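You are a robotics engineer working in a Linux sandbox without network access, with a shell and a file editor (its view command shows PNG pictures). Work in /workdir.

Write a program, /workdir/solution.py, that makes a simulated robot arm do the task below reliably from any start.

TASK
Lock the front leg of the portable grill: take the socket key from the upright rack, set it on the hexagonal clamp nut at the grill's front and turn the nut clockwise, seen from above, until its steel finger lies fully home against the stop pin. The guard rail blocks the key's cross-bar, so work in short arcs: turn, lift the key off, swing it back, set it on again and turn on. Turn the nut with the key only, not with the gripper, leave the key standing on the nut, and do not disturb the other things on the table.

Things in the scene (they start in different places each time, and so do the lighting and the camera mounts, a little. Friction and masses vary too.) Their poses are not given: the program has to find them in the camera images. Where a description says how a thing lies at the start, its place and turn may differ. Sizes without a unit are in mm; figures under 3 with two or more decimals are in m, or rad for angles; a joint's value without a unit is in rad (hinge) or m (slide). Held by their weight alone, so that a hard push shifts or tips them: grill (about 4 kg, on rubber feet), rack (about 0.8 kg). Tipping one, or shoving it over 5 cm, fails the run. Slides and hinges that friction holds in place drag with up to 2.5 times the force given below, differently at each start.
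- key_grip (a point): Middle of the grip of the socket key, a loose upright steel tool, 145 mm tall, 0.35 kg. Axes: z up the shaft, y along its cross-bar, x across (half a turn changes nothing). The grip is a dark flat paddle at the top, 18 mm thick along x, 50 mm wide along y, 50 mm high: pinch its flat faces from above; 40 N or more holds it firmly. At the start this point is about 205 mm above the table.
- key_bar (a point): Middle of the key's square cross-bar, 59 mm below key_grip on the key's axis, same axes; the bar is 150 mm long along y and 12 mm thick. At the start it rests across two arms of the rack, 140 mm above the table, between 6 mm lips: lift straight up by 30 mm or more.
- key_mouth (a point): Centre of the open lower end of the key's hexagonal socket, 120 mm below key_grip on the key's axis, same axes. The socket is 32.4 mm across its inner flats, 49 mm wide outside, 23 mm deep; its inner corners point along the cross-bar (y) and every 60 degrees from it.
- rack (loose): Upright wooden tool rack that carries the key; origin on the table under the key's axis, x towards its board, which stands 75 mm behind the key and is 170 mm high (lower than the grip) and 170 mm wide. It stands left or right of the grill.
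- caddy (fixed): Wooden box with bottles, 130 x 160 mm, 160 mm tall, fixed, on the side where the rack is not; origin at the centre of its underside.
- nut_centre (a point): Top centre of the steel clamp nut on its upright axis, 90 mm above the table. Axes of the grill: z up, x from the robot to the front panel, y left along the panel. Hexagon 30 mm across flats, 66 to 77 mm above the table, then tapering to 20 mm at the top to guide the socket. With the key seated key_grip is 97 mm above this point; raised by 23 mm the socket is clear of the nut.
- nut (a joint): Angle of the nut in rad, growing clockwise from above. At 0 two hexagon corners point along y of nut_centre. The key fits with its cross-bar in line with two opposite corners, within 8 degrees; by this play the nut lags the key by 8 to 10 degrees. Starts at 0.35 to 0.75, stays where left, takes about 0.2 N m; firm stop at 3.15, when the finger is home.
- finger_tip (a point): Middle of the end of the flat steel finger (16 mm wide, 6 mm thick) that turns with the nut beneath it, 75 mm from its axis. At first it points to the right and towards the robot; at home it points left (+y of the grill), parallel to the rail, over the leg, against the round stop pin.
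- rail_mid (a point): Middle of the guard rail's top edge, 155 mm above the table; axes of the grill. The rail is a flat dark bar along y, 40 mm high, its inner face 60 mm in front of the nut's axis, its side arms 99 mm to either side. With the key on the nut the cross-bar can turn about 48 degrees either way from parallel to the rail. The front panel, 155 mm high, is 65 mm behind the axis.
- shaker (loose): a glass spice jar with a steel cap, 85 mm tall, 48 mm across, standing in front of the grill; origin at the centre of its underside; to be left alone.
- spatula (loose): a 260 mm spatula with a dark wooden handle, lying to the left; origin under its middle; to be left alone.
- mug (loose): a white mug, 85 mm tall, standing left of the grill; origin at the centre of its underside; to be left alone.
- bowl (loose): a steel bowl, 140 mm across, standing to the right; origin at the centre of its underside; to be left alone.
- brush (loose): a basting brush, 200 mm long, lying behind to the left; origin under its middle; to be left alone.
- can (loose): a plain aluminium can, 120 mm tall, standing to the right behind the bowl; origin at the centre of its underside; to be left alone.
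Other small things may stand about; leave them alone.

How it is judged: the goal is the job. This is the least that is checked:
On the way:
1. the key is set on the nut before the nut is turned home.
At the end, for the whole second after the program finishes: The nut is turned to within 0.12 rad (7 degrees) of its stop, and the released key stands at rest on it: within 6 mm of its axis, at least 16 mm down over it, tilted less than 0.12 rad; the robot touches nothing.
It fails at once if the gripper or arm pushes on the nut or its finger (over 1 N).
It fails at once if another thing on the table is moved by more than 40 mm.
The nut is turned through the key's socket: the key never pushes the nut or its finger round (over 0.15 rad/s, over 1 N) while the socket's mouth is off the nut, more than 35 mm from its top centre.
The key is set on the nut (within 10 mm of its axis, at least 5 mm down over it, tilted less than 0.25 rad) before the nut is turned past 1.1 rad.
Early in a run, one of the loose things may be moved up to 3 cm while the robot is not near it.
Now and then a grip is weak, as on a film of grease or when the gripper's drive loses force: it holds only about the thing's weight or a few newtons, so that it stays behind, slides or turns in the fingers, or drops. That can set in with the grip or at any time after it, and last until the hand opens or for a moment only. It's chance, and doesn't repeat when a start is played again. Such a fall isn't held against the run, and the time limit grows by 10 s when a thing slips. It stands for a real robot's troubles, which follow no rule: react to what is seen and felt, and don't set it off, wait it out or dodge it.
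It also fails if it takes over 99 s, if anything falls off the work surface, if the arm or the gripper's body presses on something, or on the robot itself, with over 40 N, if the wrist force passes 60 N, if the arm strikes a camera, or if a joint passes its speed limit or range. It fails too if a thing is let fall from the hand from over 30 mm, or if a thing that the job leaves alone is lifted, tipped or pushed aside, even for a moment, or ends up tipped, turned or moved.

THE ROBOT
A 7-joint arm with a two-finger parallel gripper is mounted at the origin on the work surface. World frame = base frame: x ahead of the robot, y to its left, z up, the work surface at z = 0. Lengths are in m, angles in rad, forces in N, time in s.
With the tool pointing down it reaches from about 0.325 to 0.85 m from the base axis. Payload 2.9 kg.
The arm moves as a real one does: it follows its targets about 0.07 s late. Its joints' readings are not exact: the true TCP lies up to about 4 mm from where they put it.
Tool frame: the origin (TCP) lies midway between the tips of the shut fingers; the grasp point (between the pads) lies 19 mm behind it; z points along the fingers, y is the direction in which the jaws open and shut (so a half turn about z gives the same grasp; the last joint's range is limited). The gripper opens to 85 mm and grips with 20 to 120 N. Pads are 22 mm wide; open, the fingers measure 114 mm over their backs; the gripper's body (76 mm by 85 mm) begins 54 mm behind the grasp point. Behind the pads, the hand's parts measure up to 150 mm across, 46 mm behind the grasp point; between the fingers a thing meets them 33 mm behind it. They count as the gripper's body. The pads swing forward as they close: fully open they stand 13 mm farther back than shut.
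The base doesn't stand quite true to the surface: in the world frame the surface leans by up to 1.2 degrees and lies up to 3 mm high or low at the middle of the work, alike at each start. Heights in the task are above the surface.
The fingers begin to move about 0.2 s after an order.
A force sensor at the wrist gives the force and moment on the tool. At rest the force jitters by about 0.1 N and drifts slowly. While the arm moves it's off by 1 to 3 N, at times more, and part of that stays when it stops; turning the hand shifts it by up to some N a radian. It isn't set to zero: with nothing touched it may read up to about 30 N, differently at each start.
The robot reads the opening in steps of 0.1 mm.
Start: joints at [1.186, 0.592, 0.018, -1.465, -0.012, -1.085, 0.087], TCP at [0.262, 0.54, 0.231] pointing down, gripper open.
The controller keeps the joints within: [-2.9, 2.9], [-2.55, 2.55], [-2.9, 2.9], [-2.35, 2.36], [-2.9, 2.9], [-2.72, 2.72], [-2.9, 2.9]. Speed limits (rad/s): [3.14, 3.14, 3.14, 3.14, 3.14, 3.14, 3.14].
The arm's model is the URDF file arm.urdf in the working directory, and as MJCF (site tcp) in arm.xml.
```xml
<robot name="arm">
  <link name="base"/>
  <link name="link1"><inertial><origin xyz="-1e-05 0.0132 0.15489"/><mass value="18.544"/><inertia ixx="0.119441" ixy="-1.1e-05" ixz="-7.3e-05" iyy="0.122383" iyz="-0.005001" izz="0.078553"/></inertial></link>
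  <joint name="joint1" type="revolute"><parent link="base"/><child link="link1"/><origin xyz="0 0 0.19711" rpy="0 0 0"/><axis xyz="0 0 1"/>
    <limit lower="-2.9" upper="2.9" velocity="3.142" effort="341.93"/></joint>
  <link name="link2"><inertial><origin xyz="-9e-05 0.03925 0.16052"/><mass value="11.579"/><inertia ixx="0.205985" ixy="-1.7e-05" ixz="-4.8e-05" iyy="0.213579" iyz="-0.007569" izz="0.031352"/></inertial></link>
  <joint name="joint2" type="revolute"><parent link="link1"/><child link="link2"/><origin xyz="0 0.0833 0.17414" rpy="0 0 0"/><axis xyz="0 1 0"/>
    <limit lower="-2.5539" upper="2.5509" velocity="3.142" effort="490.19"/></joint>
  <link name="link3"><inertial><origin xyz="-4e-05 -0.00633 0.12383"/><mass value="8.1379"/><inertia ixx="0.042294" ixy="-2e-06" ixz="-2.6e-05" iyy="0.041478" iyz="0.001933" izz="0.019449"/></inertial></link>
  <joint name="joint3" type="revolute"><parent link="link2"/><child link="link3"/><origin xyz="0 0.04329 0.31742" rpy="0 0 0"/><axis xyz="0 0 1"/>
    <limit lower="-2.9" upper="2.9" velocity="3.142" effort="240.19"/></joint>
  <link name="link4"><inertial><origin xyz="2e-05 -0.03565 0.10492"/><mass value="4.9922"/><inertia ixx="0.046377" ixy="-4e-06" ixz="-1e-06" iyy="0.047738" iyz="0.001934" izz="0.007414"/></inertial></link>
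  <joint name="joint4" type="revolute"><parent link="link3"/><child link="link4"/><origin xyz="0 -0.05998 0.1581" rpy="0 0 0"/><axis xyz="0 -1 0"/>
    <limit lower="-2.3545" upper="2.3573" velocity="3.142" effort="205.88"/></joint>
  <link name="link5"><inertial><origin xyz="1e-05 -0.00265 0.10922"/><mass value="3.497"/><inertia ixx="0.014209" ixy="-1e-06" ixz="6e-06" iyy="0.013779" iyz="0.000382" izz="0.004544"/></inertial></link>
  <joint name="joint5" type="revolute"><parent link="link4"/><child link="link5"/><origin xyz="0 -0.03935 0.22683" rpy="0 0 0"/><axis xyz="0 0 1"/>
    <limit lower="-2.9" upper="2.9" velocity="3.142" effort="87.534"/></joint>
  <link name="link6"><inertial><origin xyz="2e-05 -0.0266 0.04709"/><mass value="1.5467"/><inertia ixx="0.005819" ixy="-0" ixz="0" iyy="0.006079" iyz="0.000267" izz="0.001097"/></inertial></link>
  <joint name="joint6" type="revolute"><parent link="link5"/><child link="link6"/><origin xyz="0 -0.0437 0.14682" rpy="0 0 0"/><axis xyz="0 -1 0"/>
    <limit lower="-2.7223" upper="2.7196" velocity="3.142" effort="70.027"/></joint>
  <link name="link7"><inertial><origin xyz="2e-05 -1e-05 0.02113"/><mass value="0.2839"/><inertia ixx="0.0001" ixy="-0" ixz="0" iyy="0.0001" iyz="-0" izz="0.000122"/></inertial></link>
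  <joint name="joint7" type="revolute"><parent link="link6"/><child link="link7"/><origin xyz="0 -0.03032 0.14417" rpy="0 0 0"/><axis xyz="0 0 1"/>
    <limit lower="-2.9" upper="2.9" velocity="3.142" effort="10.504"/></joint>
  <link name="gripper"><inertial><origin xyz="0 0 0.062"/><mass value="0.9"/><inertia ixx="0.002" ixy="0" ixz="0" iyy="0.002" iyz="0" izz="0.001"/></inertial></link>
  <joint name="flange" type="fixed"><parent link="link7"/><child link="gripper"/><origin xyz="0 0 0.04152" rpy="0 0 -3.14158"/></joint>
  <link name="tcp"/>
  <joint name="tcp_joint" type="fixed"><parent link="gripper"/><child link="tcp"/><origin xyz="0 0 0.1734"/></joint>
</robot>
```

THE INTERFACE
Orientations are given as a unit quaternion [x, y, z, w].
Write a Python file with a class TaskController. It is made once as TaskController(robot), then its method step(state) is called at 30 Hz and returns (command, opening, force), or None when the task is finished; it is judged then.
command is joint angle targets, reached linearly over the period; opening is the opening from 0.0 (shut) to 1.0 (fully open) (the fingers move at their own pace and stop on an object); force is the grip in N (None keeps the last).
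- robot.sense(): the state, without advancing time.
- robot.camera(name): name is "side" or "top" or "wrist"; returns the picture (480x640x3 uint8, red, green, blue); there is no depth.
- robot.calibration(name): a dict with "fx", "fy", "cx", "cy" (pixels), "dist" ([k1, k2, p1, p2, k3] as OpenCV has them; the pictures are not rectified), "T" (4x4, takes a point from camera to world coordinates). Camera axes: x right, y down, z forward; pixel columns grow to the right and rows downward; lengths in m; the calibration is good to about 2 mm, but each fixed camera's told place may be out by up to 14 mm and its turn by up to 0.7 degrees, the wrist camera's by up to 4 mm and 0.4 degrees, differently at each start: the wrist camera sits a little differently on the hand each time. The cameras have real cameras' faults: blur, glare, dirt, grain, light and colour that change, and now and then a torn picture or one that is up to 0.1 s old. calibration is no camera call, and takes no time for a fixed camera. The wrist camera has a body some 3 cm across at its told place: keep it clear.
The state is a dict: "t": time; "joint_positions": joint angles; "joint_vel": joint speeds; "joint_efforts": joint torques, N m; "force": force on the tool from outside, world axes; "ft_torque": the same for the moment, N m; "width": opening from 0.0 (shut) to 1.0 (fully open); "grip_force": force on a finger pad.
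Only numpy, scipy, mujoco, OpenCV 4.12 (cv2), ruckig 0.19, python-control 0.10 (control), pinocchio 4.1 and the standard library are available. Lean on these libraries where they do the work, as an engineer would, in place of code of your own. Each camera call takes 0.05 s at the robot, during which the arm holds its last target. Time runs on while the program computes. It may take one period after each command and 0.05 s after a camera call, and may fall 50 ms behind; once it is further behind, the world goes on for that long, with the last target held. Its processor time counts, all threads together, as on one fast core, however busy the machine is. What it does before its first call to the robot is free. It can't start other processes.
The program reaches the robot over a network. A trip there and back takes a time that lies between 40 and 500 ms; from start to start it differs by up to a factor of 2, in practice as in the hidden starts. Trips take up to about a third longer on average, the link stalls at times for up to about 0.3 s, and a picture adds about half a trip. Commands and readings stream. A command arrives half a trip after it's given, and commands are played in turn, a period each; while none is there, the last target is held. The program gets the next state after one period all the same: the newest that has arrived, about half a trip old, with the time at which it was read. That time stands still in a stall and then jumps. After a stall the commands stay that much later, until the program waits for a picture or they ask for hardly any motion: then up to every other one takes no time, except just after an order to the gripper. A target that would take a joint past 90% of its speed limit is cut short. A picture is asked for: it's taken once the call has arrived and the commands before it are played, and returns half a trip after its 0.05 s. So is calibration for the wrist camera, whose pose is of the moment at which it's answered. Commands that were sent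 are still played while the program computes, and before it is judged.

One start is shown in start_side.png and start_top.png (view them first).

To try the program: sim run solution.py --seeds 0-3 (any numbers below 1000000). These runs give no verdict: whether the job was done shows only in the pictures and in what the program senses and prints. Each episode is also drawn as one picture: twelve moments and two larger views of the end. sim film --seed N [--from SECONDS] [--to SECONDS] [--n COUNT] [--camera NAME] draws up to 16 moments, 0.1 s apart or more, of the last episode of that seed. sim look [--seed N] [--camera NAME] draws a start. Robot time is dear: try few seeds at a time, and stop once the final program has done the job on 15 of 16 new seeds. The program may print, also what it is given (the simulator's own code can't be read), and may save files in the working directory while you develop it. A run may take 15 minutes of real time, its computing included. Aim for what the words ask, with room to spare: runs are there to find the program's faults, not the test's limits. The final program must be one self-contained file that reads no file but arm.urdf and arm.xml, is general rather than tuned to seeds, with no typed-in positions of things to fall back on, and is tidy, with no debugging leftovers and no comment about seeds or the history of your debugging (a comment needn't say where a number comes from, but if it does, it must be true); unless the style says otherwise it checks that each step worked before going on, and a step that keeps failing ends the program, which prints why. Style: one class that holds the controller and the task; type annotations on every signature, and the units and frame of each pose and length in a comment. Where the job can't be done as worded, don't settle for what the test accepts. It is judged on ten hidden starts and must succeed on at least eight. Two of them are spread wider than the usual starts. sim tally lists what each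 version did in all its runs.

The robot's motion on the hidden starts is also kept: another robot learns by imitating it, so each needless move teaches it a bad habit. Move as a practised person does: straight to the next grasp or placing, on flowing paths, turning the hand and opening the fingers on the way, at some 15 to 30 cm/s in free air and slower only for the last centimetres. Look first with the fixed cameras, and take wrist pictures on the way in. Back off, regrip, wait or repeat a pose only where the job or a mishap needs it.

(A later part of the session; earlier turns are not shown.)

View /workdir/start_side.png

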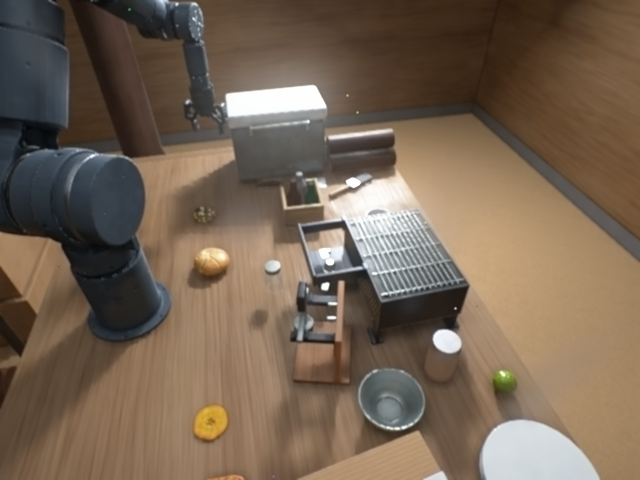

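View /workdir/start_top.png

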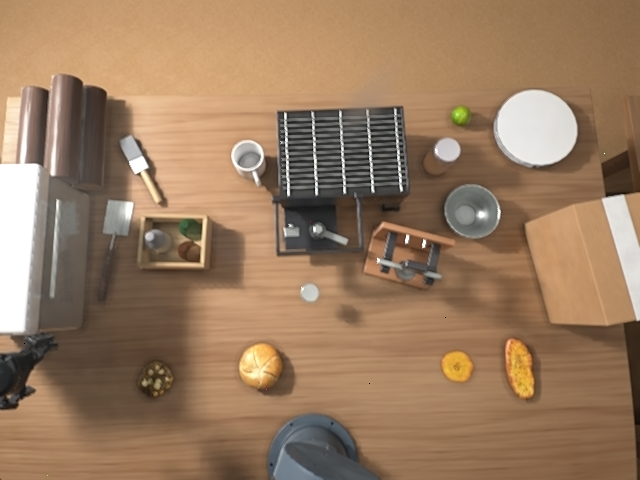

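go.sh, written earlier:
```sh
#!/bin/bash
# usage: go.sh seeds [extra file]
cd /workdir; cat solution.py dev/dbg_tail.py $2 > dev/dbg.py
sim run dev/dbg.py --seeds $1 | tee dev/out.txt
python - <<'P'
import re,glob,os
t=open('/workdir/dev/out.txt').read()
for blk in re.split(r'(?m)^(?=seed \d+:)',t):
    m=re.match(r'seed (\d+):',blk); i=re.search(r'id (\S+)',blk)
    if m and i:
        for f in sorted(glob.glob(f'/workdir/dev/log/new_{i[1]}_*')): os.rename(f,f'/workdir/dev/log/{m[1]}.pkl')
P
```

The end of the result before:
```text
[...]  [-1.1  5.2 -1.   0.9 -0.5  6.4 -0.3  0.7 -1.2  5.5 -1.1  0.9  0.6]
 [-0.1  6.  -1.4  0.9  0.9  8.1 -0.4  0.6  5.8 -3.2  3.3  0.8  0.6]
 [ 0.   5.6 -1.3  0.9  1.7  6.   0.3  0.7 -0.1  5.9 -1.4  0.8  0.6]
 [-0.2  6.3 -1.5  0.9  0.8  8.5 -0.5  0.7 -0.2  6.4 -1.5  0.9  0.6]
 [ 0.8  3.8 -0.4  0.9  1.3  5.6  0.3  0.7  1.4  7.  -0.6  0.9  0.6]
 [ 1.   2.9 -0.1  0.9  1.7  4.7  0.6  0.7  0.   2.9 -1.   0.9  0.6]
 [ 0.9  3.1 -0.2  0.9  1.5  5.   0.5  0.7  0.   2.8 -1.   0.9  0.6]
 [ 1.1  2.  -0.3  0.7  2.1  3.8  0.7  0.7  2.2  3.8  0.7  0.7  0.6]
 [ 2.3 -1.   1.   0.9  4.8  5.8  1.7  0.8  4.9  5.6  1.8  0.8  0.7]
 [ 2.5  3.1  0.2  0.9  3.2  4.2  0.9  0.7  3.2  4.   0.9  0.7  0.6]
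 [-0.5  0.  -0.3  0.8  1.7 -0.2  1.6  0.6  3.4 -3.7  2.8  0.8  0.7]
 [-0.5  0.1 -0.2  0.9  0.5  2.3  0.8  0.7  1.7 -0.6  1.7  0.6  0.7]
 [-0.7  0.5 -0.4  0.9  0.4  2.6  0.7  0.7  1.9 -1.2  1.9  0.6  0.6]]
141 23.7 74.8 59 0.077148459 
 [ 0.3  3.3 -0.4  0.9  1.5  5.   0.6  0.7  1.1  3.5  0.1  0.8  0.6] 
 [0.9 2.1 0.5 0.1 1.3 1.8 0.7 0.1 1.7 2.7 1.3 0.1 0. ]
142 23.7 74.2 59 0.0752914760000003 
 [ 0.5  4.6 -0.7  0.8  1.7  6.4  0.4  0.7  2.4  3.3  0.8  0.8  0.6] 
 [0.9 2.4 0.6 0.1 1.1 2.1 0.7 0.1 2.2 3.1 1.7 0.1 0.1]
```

```bash
cd /workdir; python - <<'E'
s=open('solution.py').read()
def rep(a,b):
    global s
    assert s.count(a)==1,(s.count(a),a); s=s.replace(a,b)
def between(a,b,new):
    global s
    i=s.index(a); j=s.index(b,i); s=s[:i]+new+s[j:]
rep("0.035, 0.014, 0.0035","0.035, 0.011, 0.0035")
rep("STOP_TORQUE =","PRESS_LIMIT = 35.0                  # N up the key at which a stroke is broken off\nSTOP_TORQUE =")
rep("        self.bar_offset = 0.0 ","""        self.paddle = np.zeros((0, 0, 3))    # wrist picture of the key at self.held
        self.slipped = False                 # whether self.held is only known roughly, after a slip
        self.bar_offset = 0.0 """)
between("        self.opening = 0.55\n","    def _carry",'''        self.opening = 0.55
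        key = self._like_hand(key) if self._stands_on_nut(key) else self._reachable(key)
        self.bar_offset = 0.0 if key[:3, 1] @ self.grill[:3, 1] > 0 else np.pi
        self._tare()

        def blocked() -> bool:
            """Order the fingers shut on arrival, as they start late; whether the hand has met something."""
            if self._vector(key, self._pose())[2] < 0.004:
                self.opening = 0.0
            return self._load()[2] > JAM_FORCE

        if not (yield from self._move([key @ self._shift(z=0.085), key @ self._shift(z=0.05), key], NEAR,
                                      guard=blocked)):
            return False
        yield from self._wait(45, self._firm)
        self.paddle = self.robot.camera("wrist")
        # The pads centre and square the key; only its place between them remains as it was seen.
        offset = self._vector(self._tcp(self.state["joint_positions"]) @ self.grasp, key)
        self.held = self.grasp @ self._shift(y=offset[1], z=offset[2])
        self.seat_felt = self.slipped = False
        return self._firm()

''')
between("        entry, height = self._entry_angle()","    def _turn(self)",'''        entry, height = self._entry_angle(), self._height()
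        near = SEATED + (0.006 if self.slipped and not self.seat_felt else 0.0002)
        levels = [level for level in (0.7 * height + 0.3 * ENTERING, ENTERING) if level < height]
        levels.append(min(near, height))
        stages = [(ENTERING - near - 0.004, SLOW), (0.004, CREEP)]
        if not self.seat_felt:
            levels.append(SEATED - 0.011)
            stages.append((near - levels[-1], FEEL))

        def blocked() -> bool:
            """Whether the socket has met its seat or an obstacle."""
            low = self._height(measured=True) < near + 0.002
            return self._load()[2] > (SEAT_FORCE if low else JAM_FORCE) or self._empty()

        if (yield from self._move([self._on_nut(entry, level) for level in levels], NEAR, stages,
                                  blocked, comply=True)):
            return True
        if self._empty() or self._height(measured=True) > near + 0.006:
            self.seat_felt = False
            return False
        if not self.seat_felt or self._load()[2] > JAM_FORCE:
            self._note_seat()
        return self._height() > SEATED - 0.003   # deeper, it would press too hard to be turned

    def _note_seat(self) -> None:
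        """Correct the grill's place by where the key, pressing on the nut, was last read to be."""
        mouth = self._pose(measured=True)[:3, 3]
        mouth += np.r_[self._side_force() / SIDE_STIFFNESS, self._load()[2] / AXIAL_STIFFNESS]
        self.grill[:3, 3] = mouth - SEATED * self.grill[:3, 2]
        self.seat_felt = True

''')
rep("SIDE_STIFFNESS = 8000.0             # N/m, of the held key's mouth\n","SIDE_STIFFNESS = 8000.0             # N/m, of the held key's mouth against the joints' readings\nAXIAL_STIFFNESS = 40000.0           # N/m, likewise\n")
between("        def weak()","    def _lift_off",'''        def trouble() -> bool:
            """Note the torque; whether the grip is weak or the key presses too hard."""
            torques.append((self._bar_angle(measured=True), self._load()[5]))
            return not self._firm() or self._load()[2] > PRESS_LIMIT

        if end > bar:
            stages = [(0.14 * LEVER, SLOW)] if last else []
            if not (yield from self._move([self._turned(end - bar)], TURN, stages, trouble, comply=True)):
                if self._firm():
                    self._note_seat()
                return not self._firm()
            self.nut = min(HOME, self.nut + max(0.0, end - aligned - LAG))
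        if not last:
            return False
        yield from self._move([self._turned(PLAY / 2 - HOME_LAG)], TURN / 2, guard=trouble)
        yield from self._wait(15, lambda: trouble() or torques[-1][0] < max(torques)[0] - 0.03)
        drag = max([torque for angle, torque in torques if angle < at_home + PLAY], default=0.0)
        return max(torque for _, torque in torques) > drag + STOP_TORQUE or not self._firm()

''')
between("    def _find_held_key","    def _find_grill",'''    def _find_held_key(self, view: View) -> Array:
        """The held key's pose; self.held is measured anew if the key has moved in the fingers."""
        if self._paddle_shift(view) < 2.5:
            return view["tcp"] @ self.held
        shape, pivot = self.shapes["key"], self._shift(z=0.120)
        grid = self._grid(y=(0.009, 0.0015), z=(0.027, 0.003), rx=(0.21, 0.03))
        grid = pivot @ grid @ np.linalg.inv(pivot) @ self._shift(z=-0.021)
        starts = (view["tcp"] @ self.held, self._search(view, shape, view["tcp"] @ self.grasp, grid)[1])
        fits = [self._fit(view, shape, start, ((0.001, 0.002, 0.005), (0.01, 0.002, 0.004)), (6, 4, 2))
                for start in starts]
        pose = max(fits, key=lambda fit: fit[1])[0]
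        self.held, self.paddle = np.linalg.inv(view["tcp"]) @ pose, view["picture"]
        self.slipped, self.seat_felt = True, False
        return pose

    def _paddle_shift(self, view: View) -> float:
        """How far (pixels) the paddle's upper end is from where self.paddle shows it. It moves by
        about 1.6 pixels for each mm that the key slides."""
        corner = self._project(view, view["tcp"] @ self.held, np.array([[0.0, 0.024, 0.144]]))[0]
        column, row = np.clip(corner, (60, 60), (580, 420)).astype(int)
        reach = 12
        before = self.paddle[row - 22:row + 22, column - 30:column + 30]
        now = view["picture"][row - 22 - reach:row + 22 + reach, column - 30 - reach:column + 30 + reach]
        before, now = (cv2.GaussianBlur(np.sqrt(patch, dtype=np.float32), (0, 0), 1.2) for patch in (before, now))
        _, likeness, _, place = cv2.minMaxLoc(cv2.matchTemplate(now, before, cv2.TM_CCOEFF_NORMED))
        return float(abs(place[1] - reach)) if likeness > 0.5 else np.inf

''')
rep('''return {**calibration, "image": image,''','''return {**calibration, "picture": picture, "image": image,''')
rep("61, 65.9)], 0.003)","61, 65.9)], 0.002)")
rep("scores + 2.0 *","scores + 3.0 *"); rep("scores[best] < 5.0","scores[best] < 7.0")
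rep("HOME - 0.06:","HOME - 0.075:")
open('solution.py','w').write(s)
s=open('dev/dbg_tail.py').read()
s=s.replace("    def step(s,st):","""    def _paddle_shift(s,v):
        r=super()._paddle_shift(v); s.L.setdefault('shift',[]).append(r); return r
    def step(s,st):""")
open('dev/dbg_tail.py','w').write(s)
s=open('dev/sum.py').read()
s=s.replace(",'end',",",L.get('shift'),'end',")
open('dev/sum.py','w').write(s)
E
dev/go.sh 8-13 | grep -v "drawn\| id\|printed"; python dev/sum.py 8 9 10 11 12 13
```

```text
seed 8: ran (27.07 s, 0.5 s of it while the program computed)
  peaks (forces smoothed over 0.04 s; joint_speed as a share of its limit): {'wrist_N': 8.68, 'joint_speed': 0.45}
    Done at 25.6 s: the key stands on the nut, at 3.15 rad.
seed 9: ran (27.11 s, 0.55 s of it while the program computed)
  peaks (forces smoothed over 0.04 s; joint_speed as a share of its limit): {'wrist_N': 14.64, 'joint_speed': 0.48}
    Done at 25.6 s: the key stands on the nut, at 3.15 rad.
seed 10: ran (30.15 s, 0.52 s of it while the program computed)
  peaks (forces smoothed over 0.04 s; joint_speed as a share of its limit): {'wrist_N': 22.65, 'joint_speed': 0.45}
    Done at 28.6 s: the key stands on the nut, at 3.15 rad.
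seed 11: ran (28.36 s, 0.97 s of it while the program computed)
  peaks (forces smoothed over 0.04 s; joint_speed as a share of its limit): {'wrist_N': 14.44, 'joint_speed': 0.45}
    Done at 26.9 s: the key stands on the nut, at 3.15 rad.
seed 12: ran (29.07 s, 0.36 s of it while the program computed)
  peaks (forces smoothed over 0.04 s; joint_speed as a share of its limit): {'wrist_N': 14.3, 'joint_speed': 0.45}
    Done at 27.6 s: the key stands on the nut, at 3.15 rad.
seed 13: ran (28.83 s, 0.43 s of it while the program computed)
  peaks (forces smoothed over 0.04 s; joint_speed as a share of its limit): {'wrist_N': 18.87, 'joint_speed': 0.45}
    Done at 27.3 s: the key stands on the nut, at 3.15 rad.
6 run
8 appr@0.0 grip@3.0 carr@5.4 look@7.6 set_@7.8 turn@10.6[nut33 Fz10/13 S3 T0.41] lift@12.2 look@13.6 set_@13.8 turn@15.7[nut85 Fz8/9 S3 T0.38] lift@17.4 look@18.8 set_@19.0 turn@20.9[nut145 Fz8/12 S3 T0.71] let_@23.4 @25.1 | w 17.1 17.1 gf 72.0 {'finger': 0.0, 'grill': 0.82, 'key': 0.6, 'pads': 0.74, 'rack': 0.72} end 180.5
9 appr@0.0 grip@2.5 carr@4.6 look@7.1 set_@7.3 turn@11.0[nut35 Fz11/14 S5 T0.57] lift@12.5 look@13.9 set_@14.1 turn@16.0[nut85 Fz3/8 S6 T0.58] lift@17.6 look@19.0 set_@19.2 turn@21.1[nut144 Fz4/15 S4 T0.89] let_@23.7 @25.3 | w 17.1 17.1 gf 68.0 {'finger': 0.0, 'grill': 0.77, 'key': 0.56, 'pads': 0.88, 'rack': 0.91} end 180.5
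10 appr@0.0 grip@4.8 carr@7.1 look@9.5 set_@9.7 turn@13.9[nut37 Fz16/24 S8 T0.41] lift@15.3 look@16.8 set_@17.0 turn@18.9[nut85 Fz5/15 S5 T0.40] lift@20.5 look@21.9 set_@22.1 turn@24.0[nut145 Fz14/17 S6 T0.66] let_@26.5 @28.3 | w 17.1 17.1 gf 71.0 {'finger': 0.0, 'grill': 0.87, 'key': 0.48, 'pads': 0.88, 'rack': 0.69} end 180.5
11 appr@0.0 grip@4.4 carr@6.6 look@8.9 set_@9.1 turn@12.1[nut31 Fz13/17 S3 T0.52] lift@13.6 look@15.1 set_@15.1 turn@17.2[nut85 Fz3/6 S3 T0.53] lift@18.8 look@20.2 set_@20.4 turn@22.3[nut145 Fz3/9 S5 T0.88] let_@24.9 @26.5 | w 17.1 17.1 gf 68.0 {'finger': 0.0, 'grill': 0.81, 'key': 0.47, 'pads': 0.93, 'rack': 0.77} end 180.5
12 appr@0.0 grip@4.7 carr@6.8 look@9.4 set_@9.6 turn@13.2[nut41 Fz16/16 S5 T0.46] lift@14.6 look@16.1 set_@16.3 turn@18.1[nut86 Fz4/7 S2 T0.44] lift@19.7 look@21.1 set_@21.3 turn@23.1[nut146 Fz6/16 S4 T0.91] let_@25.6 @27.2 | w 17.1 17.1 gf 68.0 {'finger': 0.0, 'grill': 0.84, 'key': 0.63, 'pads': 0.91, 'rack': 0.67} end 180.5
13 appr@0.0 grip@4.5 carr@6.5 look@8.9 set_@9.1 turn@12.5[nut22 Fz18/19 S6 T0.25] lift@14.2 look@15.6 set_@15.8 turn@17.7[nut87 Fz6/8 S4 T0.20] lift@19.3 look@20.8 set_@21.0 turn@22.8[nut147 Fz6/7 S3 T0.40] let_@25.3 @26.9 | w 17.1 17.1 gf 68.0 {'finger': 0.0, 'grill': 0.82, 'key': 0.79, 'pads': 0.91, 'rack': 0.91} end 180.5
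Traceback (most recent call last):
  File "<stdin>", line 10, in <module>
  File "<stdin>", line 4, in rep
AssertionError: (2, '        self.bar_offset = 0.0 ')
```

```bash
cd /workdir; cat > dev/ed.py <<'E'
s=open('/workdir/solution.py').read()
def rep(a,b):
    global s
    assert s.count(a)==1,(s.count(a),a); s=s.replace(a,b)
def between(a,b,new):
    global s
    i=s.index(a); j=s.index(b,i); s=s[:i]+new+s[j:]
def done(): open('/workdir/solution.py','w').write(s); print('patched')
E
PYTHONPATH=dev python - <<'E'
from ed import *
rep("0.035, 0.014, 0.0035","0.035, 0.011, 0.0035")
rep("STOP_TORQUE =","PRESS_LIMIT = 35.0                  # N up the key at which a stroke is broken off\nSTOP_TORQUE =")
rep("        self.bar_offset = 0.0   ","""        self.paddle = np.zeros((0, 0, 3))    # wrist picture of the key at self.held
        self.slipped = False                 # whether self.held is only known roughly, after a slip
        self.bar_offset = 0.0   """)
between("        self.opening = 0.55\n","    def _carry",'''        self.opening = 0.55
        key = self._like_hand(key) if self._stands_on_nut(key) else self._reachable(key)
        self.bar_offset = 0.0 if key[:3, 1] @ self.grill[:3, 1] > 0 else np.pi
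        self._tare()

        def blocked() -> bool:
            """Order the fingers shut on arrival, as they start late; whether the hand has met something."""
            if self._vector(key, self._pose())[2] < 0.004:
                self.opening = 0.0
            return self._load()[2] > JAM_FORCE

        if not (yield from self._move([key @ self._shift(z=0.085), key @ self._shift(z=0.05), key], NEAR,
                                      guard=blocked)):
            return False
        yield from self._wait(45, self._firm)
        self.paddle = self.robot.camera("wrist")
        # The pads centre and square the key; only its place between them remains as it was seen.
        offset = self._vector(self._tcp(self.state["joint_positions"]) @ self.grasp, key)
        self.held = self.grasp @ self._shift(y=offset[1], z=offset[2])
        self.seat_felt = self.slipped = False
        return self._firm()

''')
between("        entry, height = self._entry_angle()","    def _turn(self)",'''        entry, height = self._entry_angle(), self._height()
        near = SEATED + (0.006 if self.slipped and not self.seat_felt else 0.0002)
        levels = [level for level in (0.7 * height + 0.3 * ENTERING, ENTERING) if level < height]
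        levels.append(min(near, height))
        stages = [(ENTERING - near - 0.004, SLOW), (0.004, CREEP)]
        if not self.seat_felt:
            levels.append(SEATED - 0.011)
            stages.append((near - levels[-1], FEEL))

        def blocked() -> bool:
            """Whether the socket has met its seat or an obstacle."""
            low = self._height(measured=True) < near + 0.002
            return self._load()[2] > (SEAT_FORCE if low else JAM_FORCE) or self._empty()

        if (yield from self._move([self._on_nut(entry, level) for level in levels], NEAR, stages,
                                  blocked, comply=True)):
            return True
        if self._empty() or self._height(measured=True) > near + 0.006:
            self.seat_felt = False
            return False
        if not self.seat_felt or self._load()[2] > JAM_FORCE:
            self._note_seat()
        return self._height() > SEATED - 0.003   # deeper, it would press too hard to be turned

    def _note_seat(self) -> None:
        """Correct the grill's place by where the key, pressing on the nut, was last read to be."""
        mouth = self._pose(measured=True)[:3, 3]
        mouth += np.r_[self._side_force() / SIDE_STIFFNESS, self._load()[2] / AXIAL_STIFFNESS]
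        self.grill[:3, 3] = mouth - SEATED * self.grill[:3, 2]
        self.seat_felt = True

''')
rep("SIDE_STIFFNESS = 8000.0             # N/m, of the held key's mouth\n","SIDE_STIFFNESS = 8000.0             # N/m, of the held key's mouth against the joints' readings\nAXIAL_STIFFNESS = 40000.0           # N/m, likewise\n")
between("        def weak()","    def _lift_off",'''        def trouble() -> bool:
            """Note the torque; whether the grip is weak or the key presses too hard."""
            torques.append((self._bar_angle(measured=True), self._load()[5]))
            return not self._firm() or self._load()[2] > PRESS_LIMIT

        if end > bar:
            stages = [(0.14 * LEVER, SLOW)] if last else []
            if not (yield from self._move([self._turned(end - bar)], TURN, stages, trouble, comply=True)):
                if self._firm():
                    self._note_seat()
                return not self._firm()
            self.nut = min(HOME, self.nut + max(0.0, end - aligned - LAG))
        if not last:
            return False
        yield from self._move([self._turned(PLAY / 2 - HOME_LAG)], TURN / 2, guard=trouble)
        yield from self._wait(15, lambda: trouble() or torques[-1][0] < max(torques)[0] - 0.03)
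        drag = max([torque for angle, torque in torques if angle < at_home + PLAY], default=0.0)
        return max(torque for _, torque in torques) > drag + STOP_TORQUE or not self._firm()

''')
between("    def _find_held_key","    def _find_grill",'''    def _find_held_key(self, view: View) -> Array:
        """The held key's pose; self.held is measured anew if the key has moved in the fingers."""
        if self._paddle_shift(view) < 2.5:
            return view["tcp"] @ self.held
        shape, pivot = self.shapes["key"], self._shift(z=0.120)
        grid = self._grid(y=(0.009, 0.0015), z=(0.027, 0.003), rx=(0.21, 0.03))
        grid = pivot @ grid @ np.linalg.inv(pivot) @ self._shift(z=-0.021)
        starts = (view["tcp"] @ self.held, self._search(view, shape, view["tcp"] @ self.grasp, grid)[1])
        fits = [self._fit(view, shape, start, ((0.001, 0.002, 0.005), (0.01, 0.002, 0.004)), (6, 4, 2))
                for start in starts]
        pose = max(fits, key=lambda fit: fit[1])[0]
        self.held, self.paddle = np.linalg.inv(view["tcp"]) @ pose, view["picture"]
        self.slipped, self.seat_felt = True, False
        return pose

    def _paddle_shift(self, view: View) -> float:
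        """How far (pixels) the paddle's upper end is from where self.paddle shows it. It moves by
        about 1.6 pixels for each mm that the key slides."""
        corner = self._project(view, view["tcp"] @ self.held, np.array([[0.0, 0.024, 0.144]]))[0]
        column, row = np.clip(corner, (60, 60), (580, 420)).astype(int)
        reach = 12
        before = self.paddle[row - 22:row + 22, column - 30:column + 30]
        now = view["picture"][row - 22 - reach:row + 22 + reach, column - 30 - reach:column + 30 + reach]
        before, now = (cv2.GaussianBlur(np.sqrt(patch, dtype=np.float32), (0, 0), 1.2) for patch in (before, now))
        _, likeness, _, place = cv2.minMaxLoc(cv2.matchTemplate(now, before, cv2.TM_CCOEFF_NORMED))
        return float(abs(place[1] - reach)) if likeness > 0.5 else np.inf

''')
rep('''return {**calibration, "image": image,''','''return {**calibration, "picture": picture, "image": image,''')
rep("61, 65.9)], 0.003)","61, 65.9)], 0.002)")
rep("scores + 2.0 *","scores + 3.0 *"); rep("scores[best] < 5.0","scores[best] < 7.0")
rep("HOME - 0.06:","HOME - 0.075:")
done()
s=open('dev/dbg_tail.py').read()
s=s.replace("    def step(s,st):","""    def _paddle_shift(s,v):
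        r=super()._paddle_shift(v); s.L.setdefault('shift',[]).append(r); return r
    def step(s,st):""")
open('dev/dbg_tail.py','w').write(s)
s=open('dev/sum.py').read()
s=s.replace(",'end',",",L.get('shift'),'end',")
open('dev/sum.py','w').write(s)
E
python dev/an.py 8 9 10 11 | grep "seed\|^[567] "
```

View /workdir/dev/m.png

```text
patched
== seed 8
5 t=25.6 key    m=0.80 n=106 d=[ 0.3 -0.1 -1.2 -0.2 -0.5  0.5] abs=[ -1.1   0.5 -98.3  -0.1  -0.3  -0.3]
5 t=25.6 grill  m=0.82 n=252 d=[-1.4  0.   0.6  0.2  0.5  0.3] abs=[497.9 -62.   -0.5  -0.5  -0.3   6.2]
5 t=25.6 finger m=0.00 n=9 d=[-0. -0.  0. -0.  0. -0.] abs=[ 497.9  -62.    -0.5    0.5   -0.8 -172.6]
== seed 9
5 t=25.6 key    m=0.65 n=107 d=[-1.5  0.6 -1.4 -0.1  0.2 -0.9] abs=[ -1.    1.4 -98.7  -0.1   0.1   0.6]
5 t=25.6 grill  m=0.84 n=257 d=[-0.6 -0.  -0.6 -0.3  0.5  0.2] abs=[604.   17.5  -3.4  -1.1  -0.2   6. ]
5 t=25.6 finger m=0.00 n=9 d=[-0.  0.  0. -0.  0. -0.] abs=[ 604.    17.5   -3.4    0.3   -1.6 -173.9]
== seed 10
5 t=28.6 key    m=0.77 n=104 d=[ 0.1  0.9 -2.4  0.2 -0.6 -0.9] abs=[  -0.5   -0.7 -100.1    0.2   -0.5    0.4]
5 t=28.6 grill  m=0.87 n=254 d=[-1.5 -0.7 -0.   0.1  0.5 -0. ] abs=[ 601.6 -117.7   -2.1   -1.    -0.3   -7.1]
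5 t=28.6 finger m=0.00 n=9 d=[ 0. -0. -0.  0.  0.  0.] abs=[ 601.6 -117.7   -2.1   -0.4    1.5  173. ]
== seed 11
5 t=15.7 key    m=0.66 n=62 d=[-0.4  0.9  2.1 -0.3  0.   0. ] abs=[-0.4  1.2  2.5 -0.3  0.   0. ]
5 t=15.7 key    m=0.47 n=63 d=[ 0.8 -0.8 -3.2 -0.2 -0.  -0. ] abs=[ 0.8  3.5  0.9  1.5 -0.  -0. ]
5 t=15.7 grill  m=0.83 n=190 d=[-0.1 -2.   1.8 -0.8 -0.5  0. ] abs=[476.6 -74.1  -0.2  -1.8  -1.2  -9.6]
5 t=15.7 finger m=0.87 n=39 d=[-0.   0.   0.  -0.   0.   0.6] abs=[476.6 -74.1  -0.2  -0.5  -2.3 -94.9]
6 t=20.8 key    m=0.77 n=62 d=[-0.2  0.   1.5 -0.7  0.  -0. ] abs=[-0.2  0.4  1.8 -0.7  0.  -0. ]
6 t=20.8 key    m=0.62 n=64 d=[-0.3  0.  -2.  -0.2  0.   0. ] abs=[-0.3  4.3  2.1  1.5  0.   0. ]
6 t=20.8 grill  m=0.85 n=189 d=[ 0.1 -1.1  2.  -1.  -0.5  0.1] abs=[476.6 -75.3   0.   -1.9  -1.2  -9.5]
6 t=20.8 finger m=0.81 n=27 d=[ 0.  -0.  -0.   0.   0.  -0.3] abs=[ 476.6  -75.3    0.     0.8   -3.  -154.1]
7 t=26.9 key    m=0.91 n=108 d=[-0.9  0.4 -0.9 -0.3  0.4  0.9] abs=[ -1.3   0.  -97.6  -0.4   0.4   0.2]
7 t=26.9 grill  m=0.81 n=258 d=[ 0.1 -0.2  0.2 -0.   0.1  0.2] abs=[474.8 -74.   -1.8  -0.9  -0.6  -9.4]
7 t=26.9 finger m=0.00 n=9 d=[ 0. -0.  0.  0. -0.  0.] abs=[474.8 -74.   -1.8  -1.    1.4 171.8]
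```

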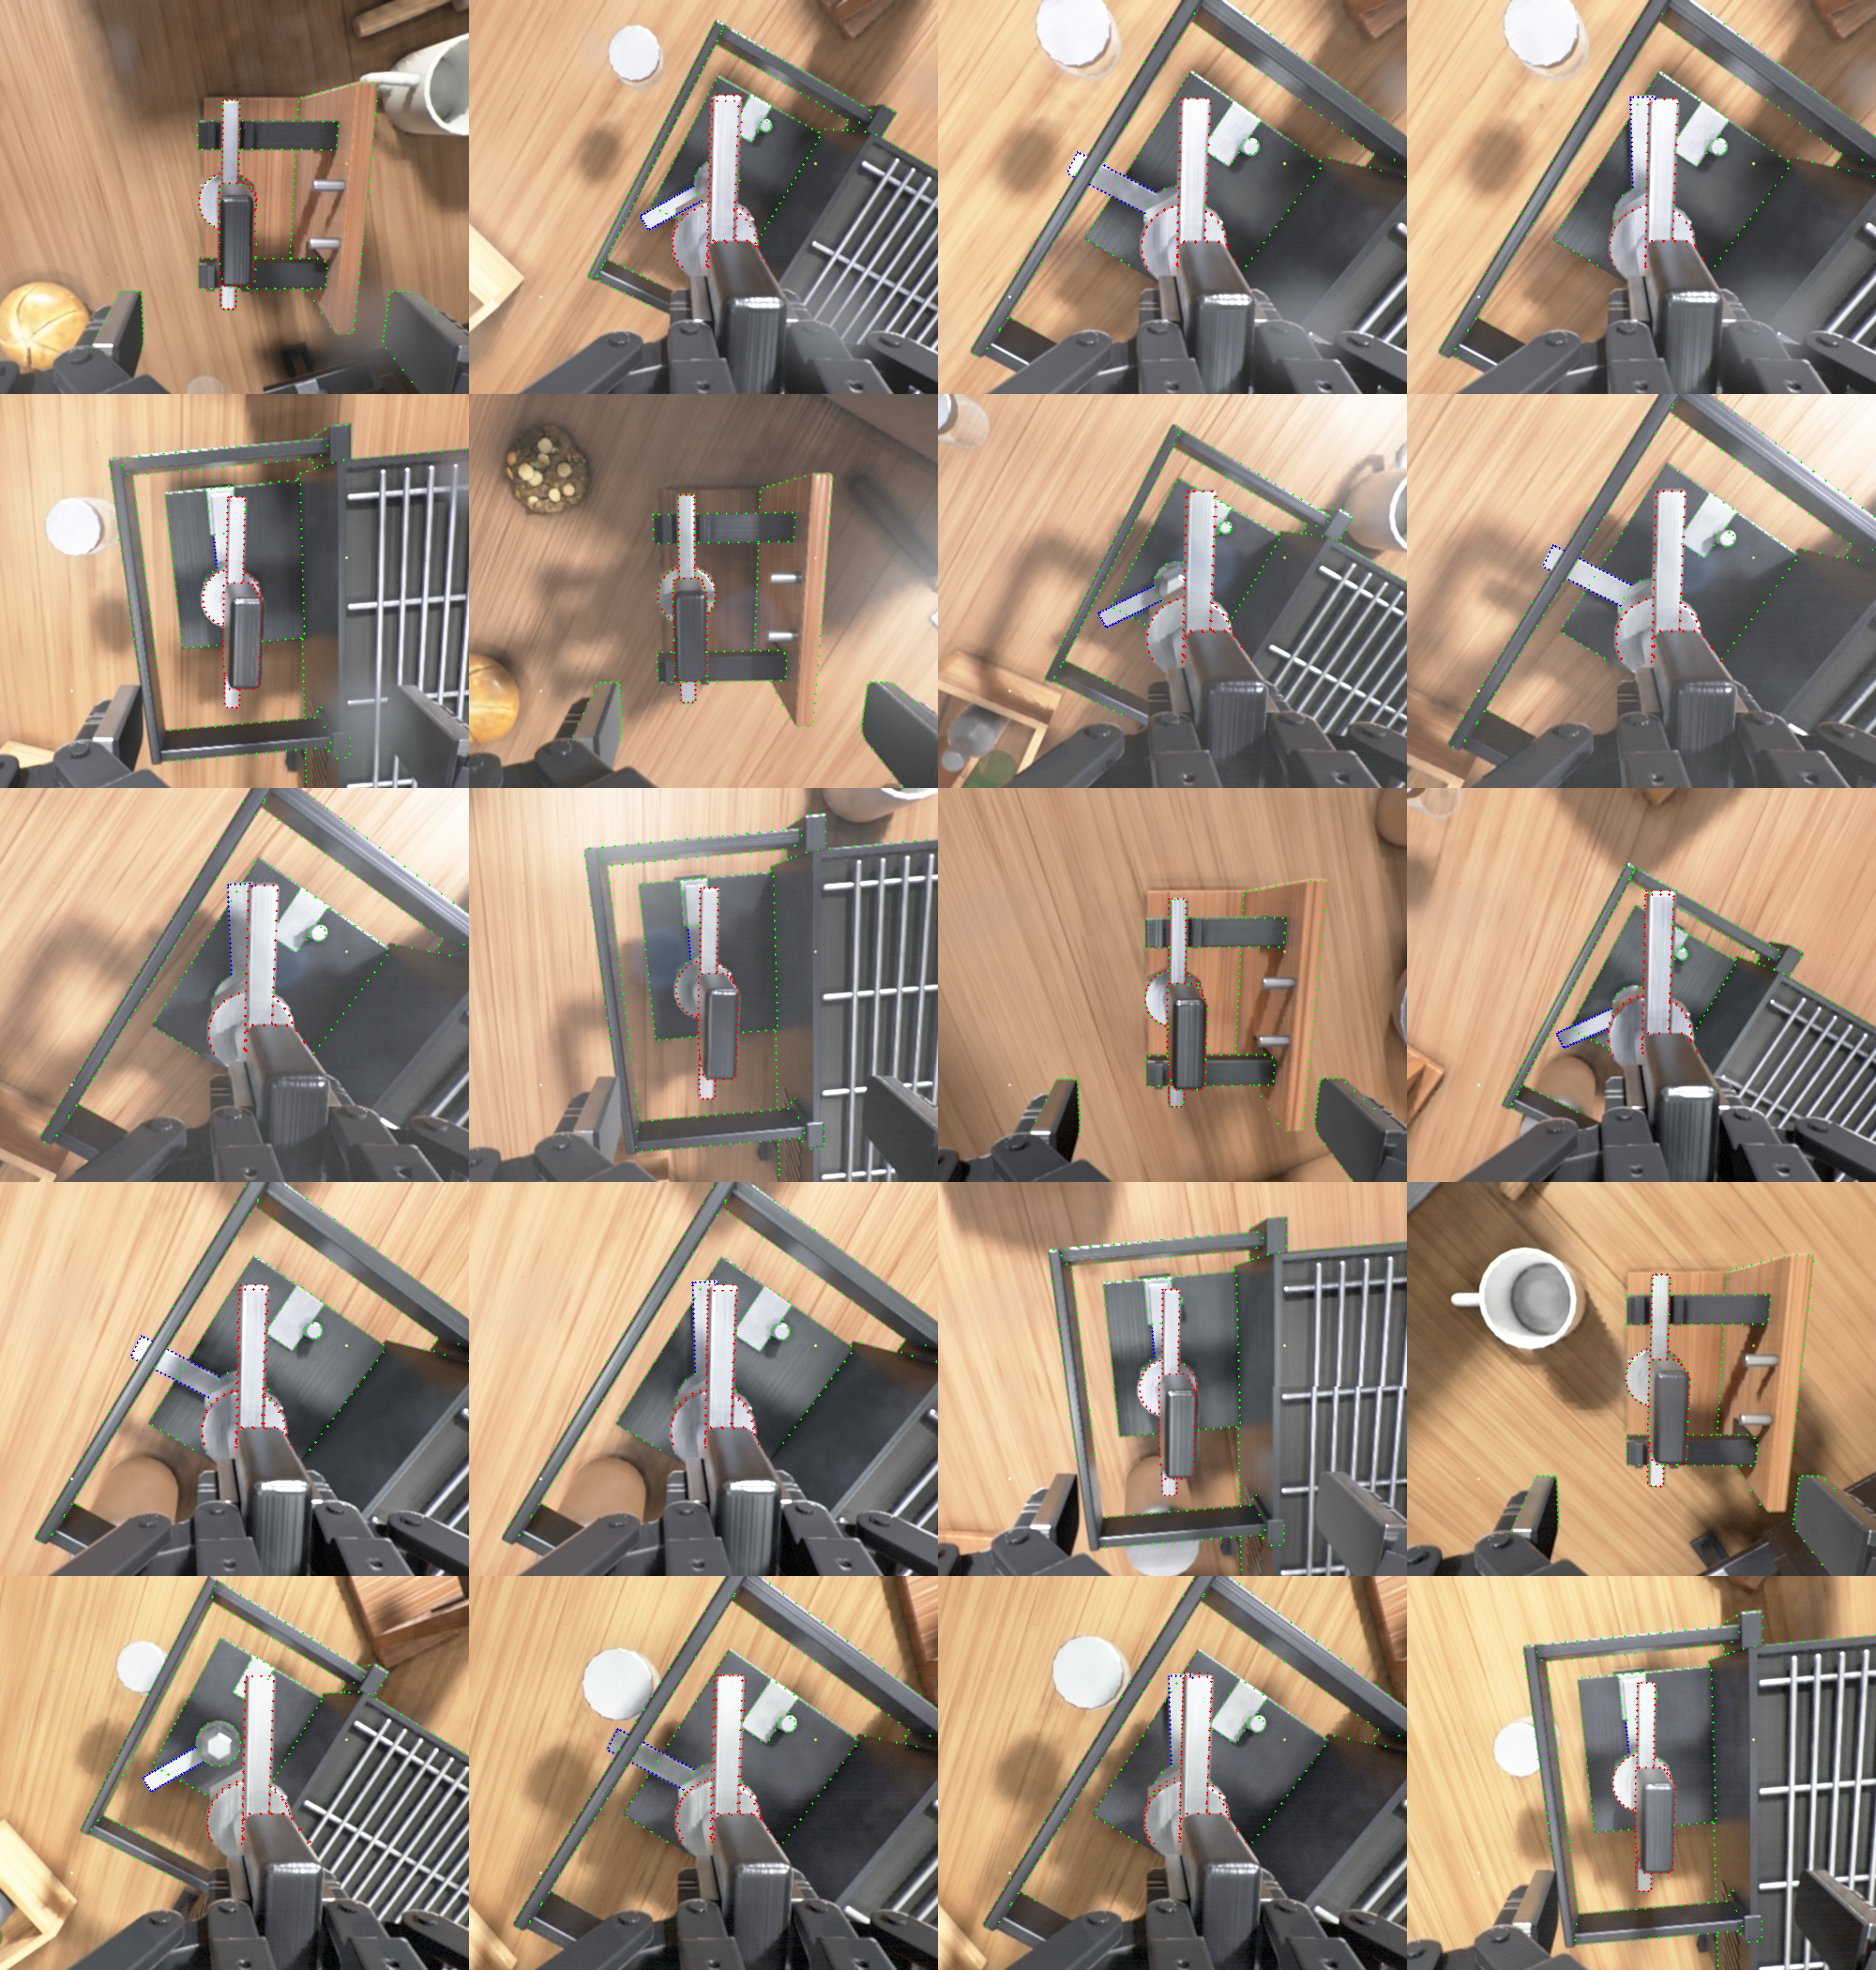

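```bash
cd /workdir; PYTHONPATH=dev python - <<'E'
from ed import *
rep('''                return True
        raise RuntimeError("the wrist camera does not show''','''                return True
            if grill is not None:            # the key hides the finger: look from beside the axis
                yield from self._move([self._on_nut(self._bar_angle(), self._height()) @ self._shift(x=0.01, y=-0.01)])
        raise RuntimeError("the wrist camera does not show''')
done()
E
cat > dev/fault.py <<'E'

_B3=TaskController
class TaskController(_B3):
    def step(s,st):
        r=super().step(st)
        if r is None: return r
        if not hasattr(s,'cnt'): s.cnt={}; s.last=None; s.k=0
        ph=s.L['log'][-1]['ph'].split('/'); ph=ph[1] if len(ph)>1 else ''
        if ph!=s.last: s.cnt[ph]=s.cnt.get(ph,0)+1; s.k=0; s.last=ph
        s.k+=1
        for p,n,a,b,op in FAULTS:
            if ph==p and s.cnt[p]==n and s.k==a: s.until=(len(s.L['log'])+b,op)
        if hasattr(s,'until') and len(s.L['log'])<s.until[0] and r[1]==0: return r[0],s.until[1],r[2]
        return r
E
t(){ (cat dev/fault.py; echo "FAULTS=$2") > dev/f.py; dev/go.sh $1 dev/f.py | grep -v "drawn\| id\|printed\|1 run"; python dev/sum.py $1; }
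t 14 "[('_carry',1,1,12,.23),('_lift_off',1,1,9,.23)]"
t 15 "[('_carry',1,30,1,.215),('_lift_off',2,22,1,.215)]"
```

```text
patched
seed 14: ran (37.01 s, 0.57 s of it while the program computed)
  peaks (forces smoothed over 0.04 s; joint_speed as a share of its limit): {'wrist_N': 20.75, 'joint_speed': 0.45}
    Done at 35.5 s: the key stands on the nut, at 3.13 rad.
14 appr@0.0 grip@2.7 carr@4.5 let_@5.7 grip@6.7 carr@8.4 look@10.9 set_@11.1 turn@14.6[nut34 Fz4/9 S6 T0.30] lift@16.1 let_@16.7 grip@18.3 turn@20.2[nut87 Fz4/5 S2 T-0.00] lift@21.3 look@22.7 set_@22.9 turn@26.0[nut87 Fz12/16 S4 T0.27] lift@27.6 look@29.0 set_@29.3 turn@31.0[nut147 Fz2/4 S3 T0.78] let_@33.6 @35.2 | w 12.5 19.6 gf 0.0 {'finger': 0.86, 'grill': 0.83, 'key': 0.67, 'pads': 0.83, 'rack': 0.64} [0.0, 4.0, 0.0] end 179.6
seed 15: ran (67.43 s, 1.63 s of it while the program computed)
  peaks (forces smoothed over 0.04 s; joint_speed as a share of its limit): {'wrist_N': 49.07, 'joint_speed': 0.46}
    Done at 65.9 s: the key stands on the nut, at 3.14 rad.
15 appr@0.0 grip@2.8 carr@4.8 look@7.3 set_@7.5 turn@12.4[nut25 Fz14/23 S11 T0.48] lift@14.1 look@15.4 set_@15.7 turn@17.6[nut85 Fz0/7 S4 T0.41] lift@19.3 look@20.7 set_@20.9 turn@23.6[nut145 Fz21/33 S7 T0.47] lift@25.2 look@26.4 set_@26.6 lift@28.5 look@29.2 set_@29.4 turn@31.3[nut145 Fz1/12 S5 T0.48] lift@33.9 look@34.5 set_@34.7 turn@36.8[nut176 Fz2/5 S3 T0.35] let_@38.8 grip@40.6 carr@42.6 look@44.3 set_@44.5 lift@46.7 look@47.4 set_@47.6 lift@49.3 look@49.9 set_@50.1 lift@51.8 look@52.5 set_@52.7 lift@54.3 look@55.0 set_@55.2 lift@56.8 look@57.5 set_@57.7 lift@59.3 look@60.0 set_@60.2 lift@61.8 set_@62.6 let_@63.8 @65.5 | w 17.1 18.2 gf 0.0 {'finger': 0.32, 'grill': 0.73, 'key': 0.67, 'pads': 0.88, 'rack': 0.75} [6.0, 1.0, 4.0, 0.0, 0.0, 2.0, 0.0, 1.0, 1.0, 1.0, 1.0, 1.0, 1.0] end 179.7
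```

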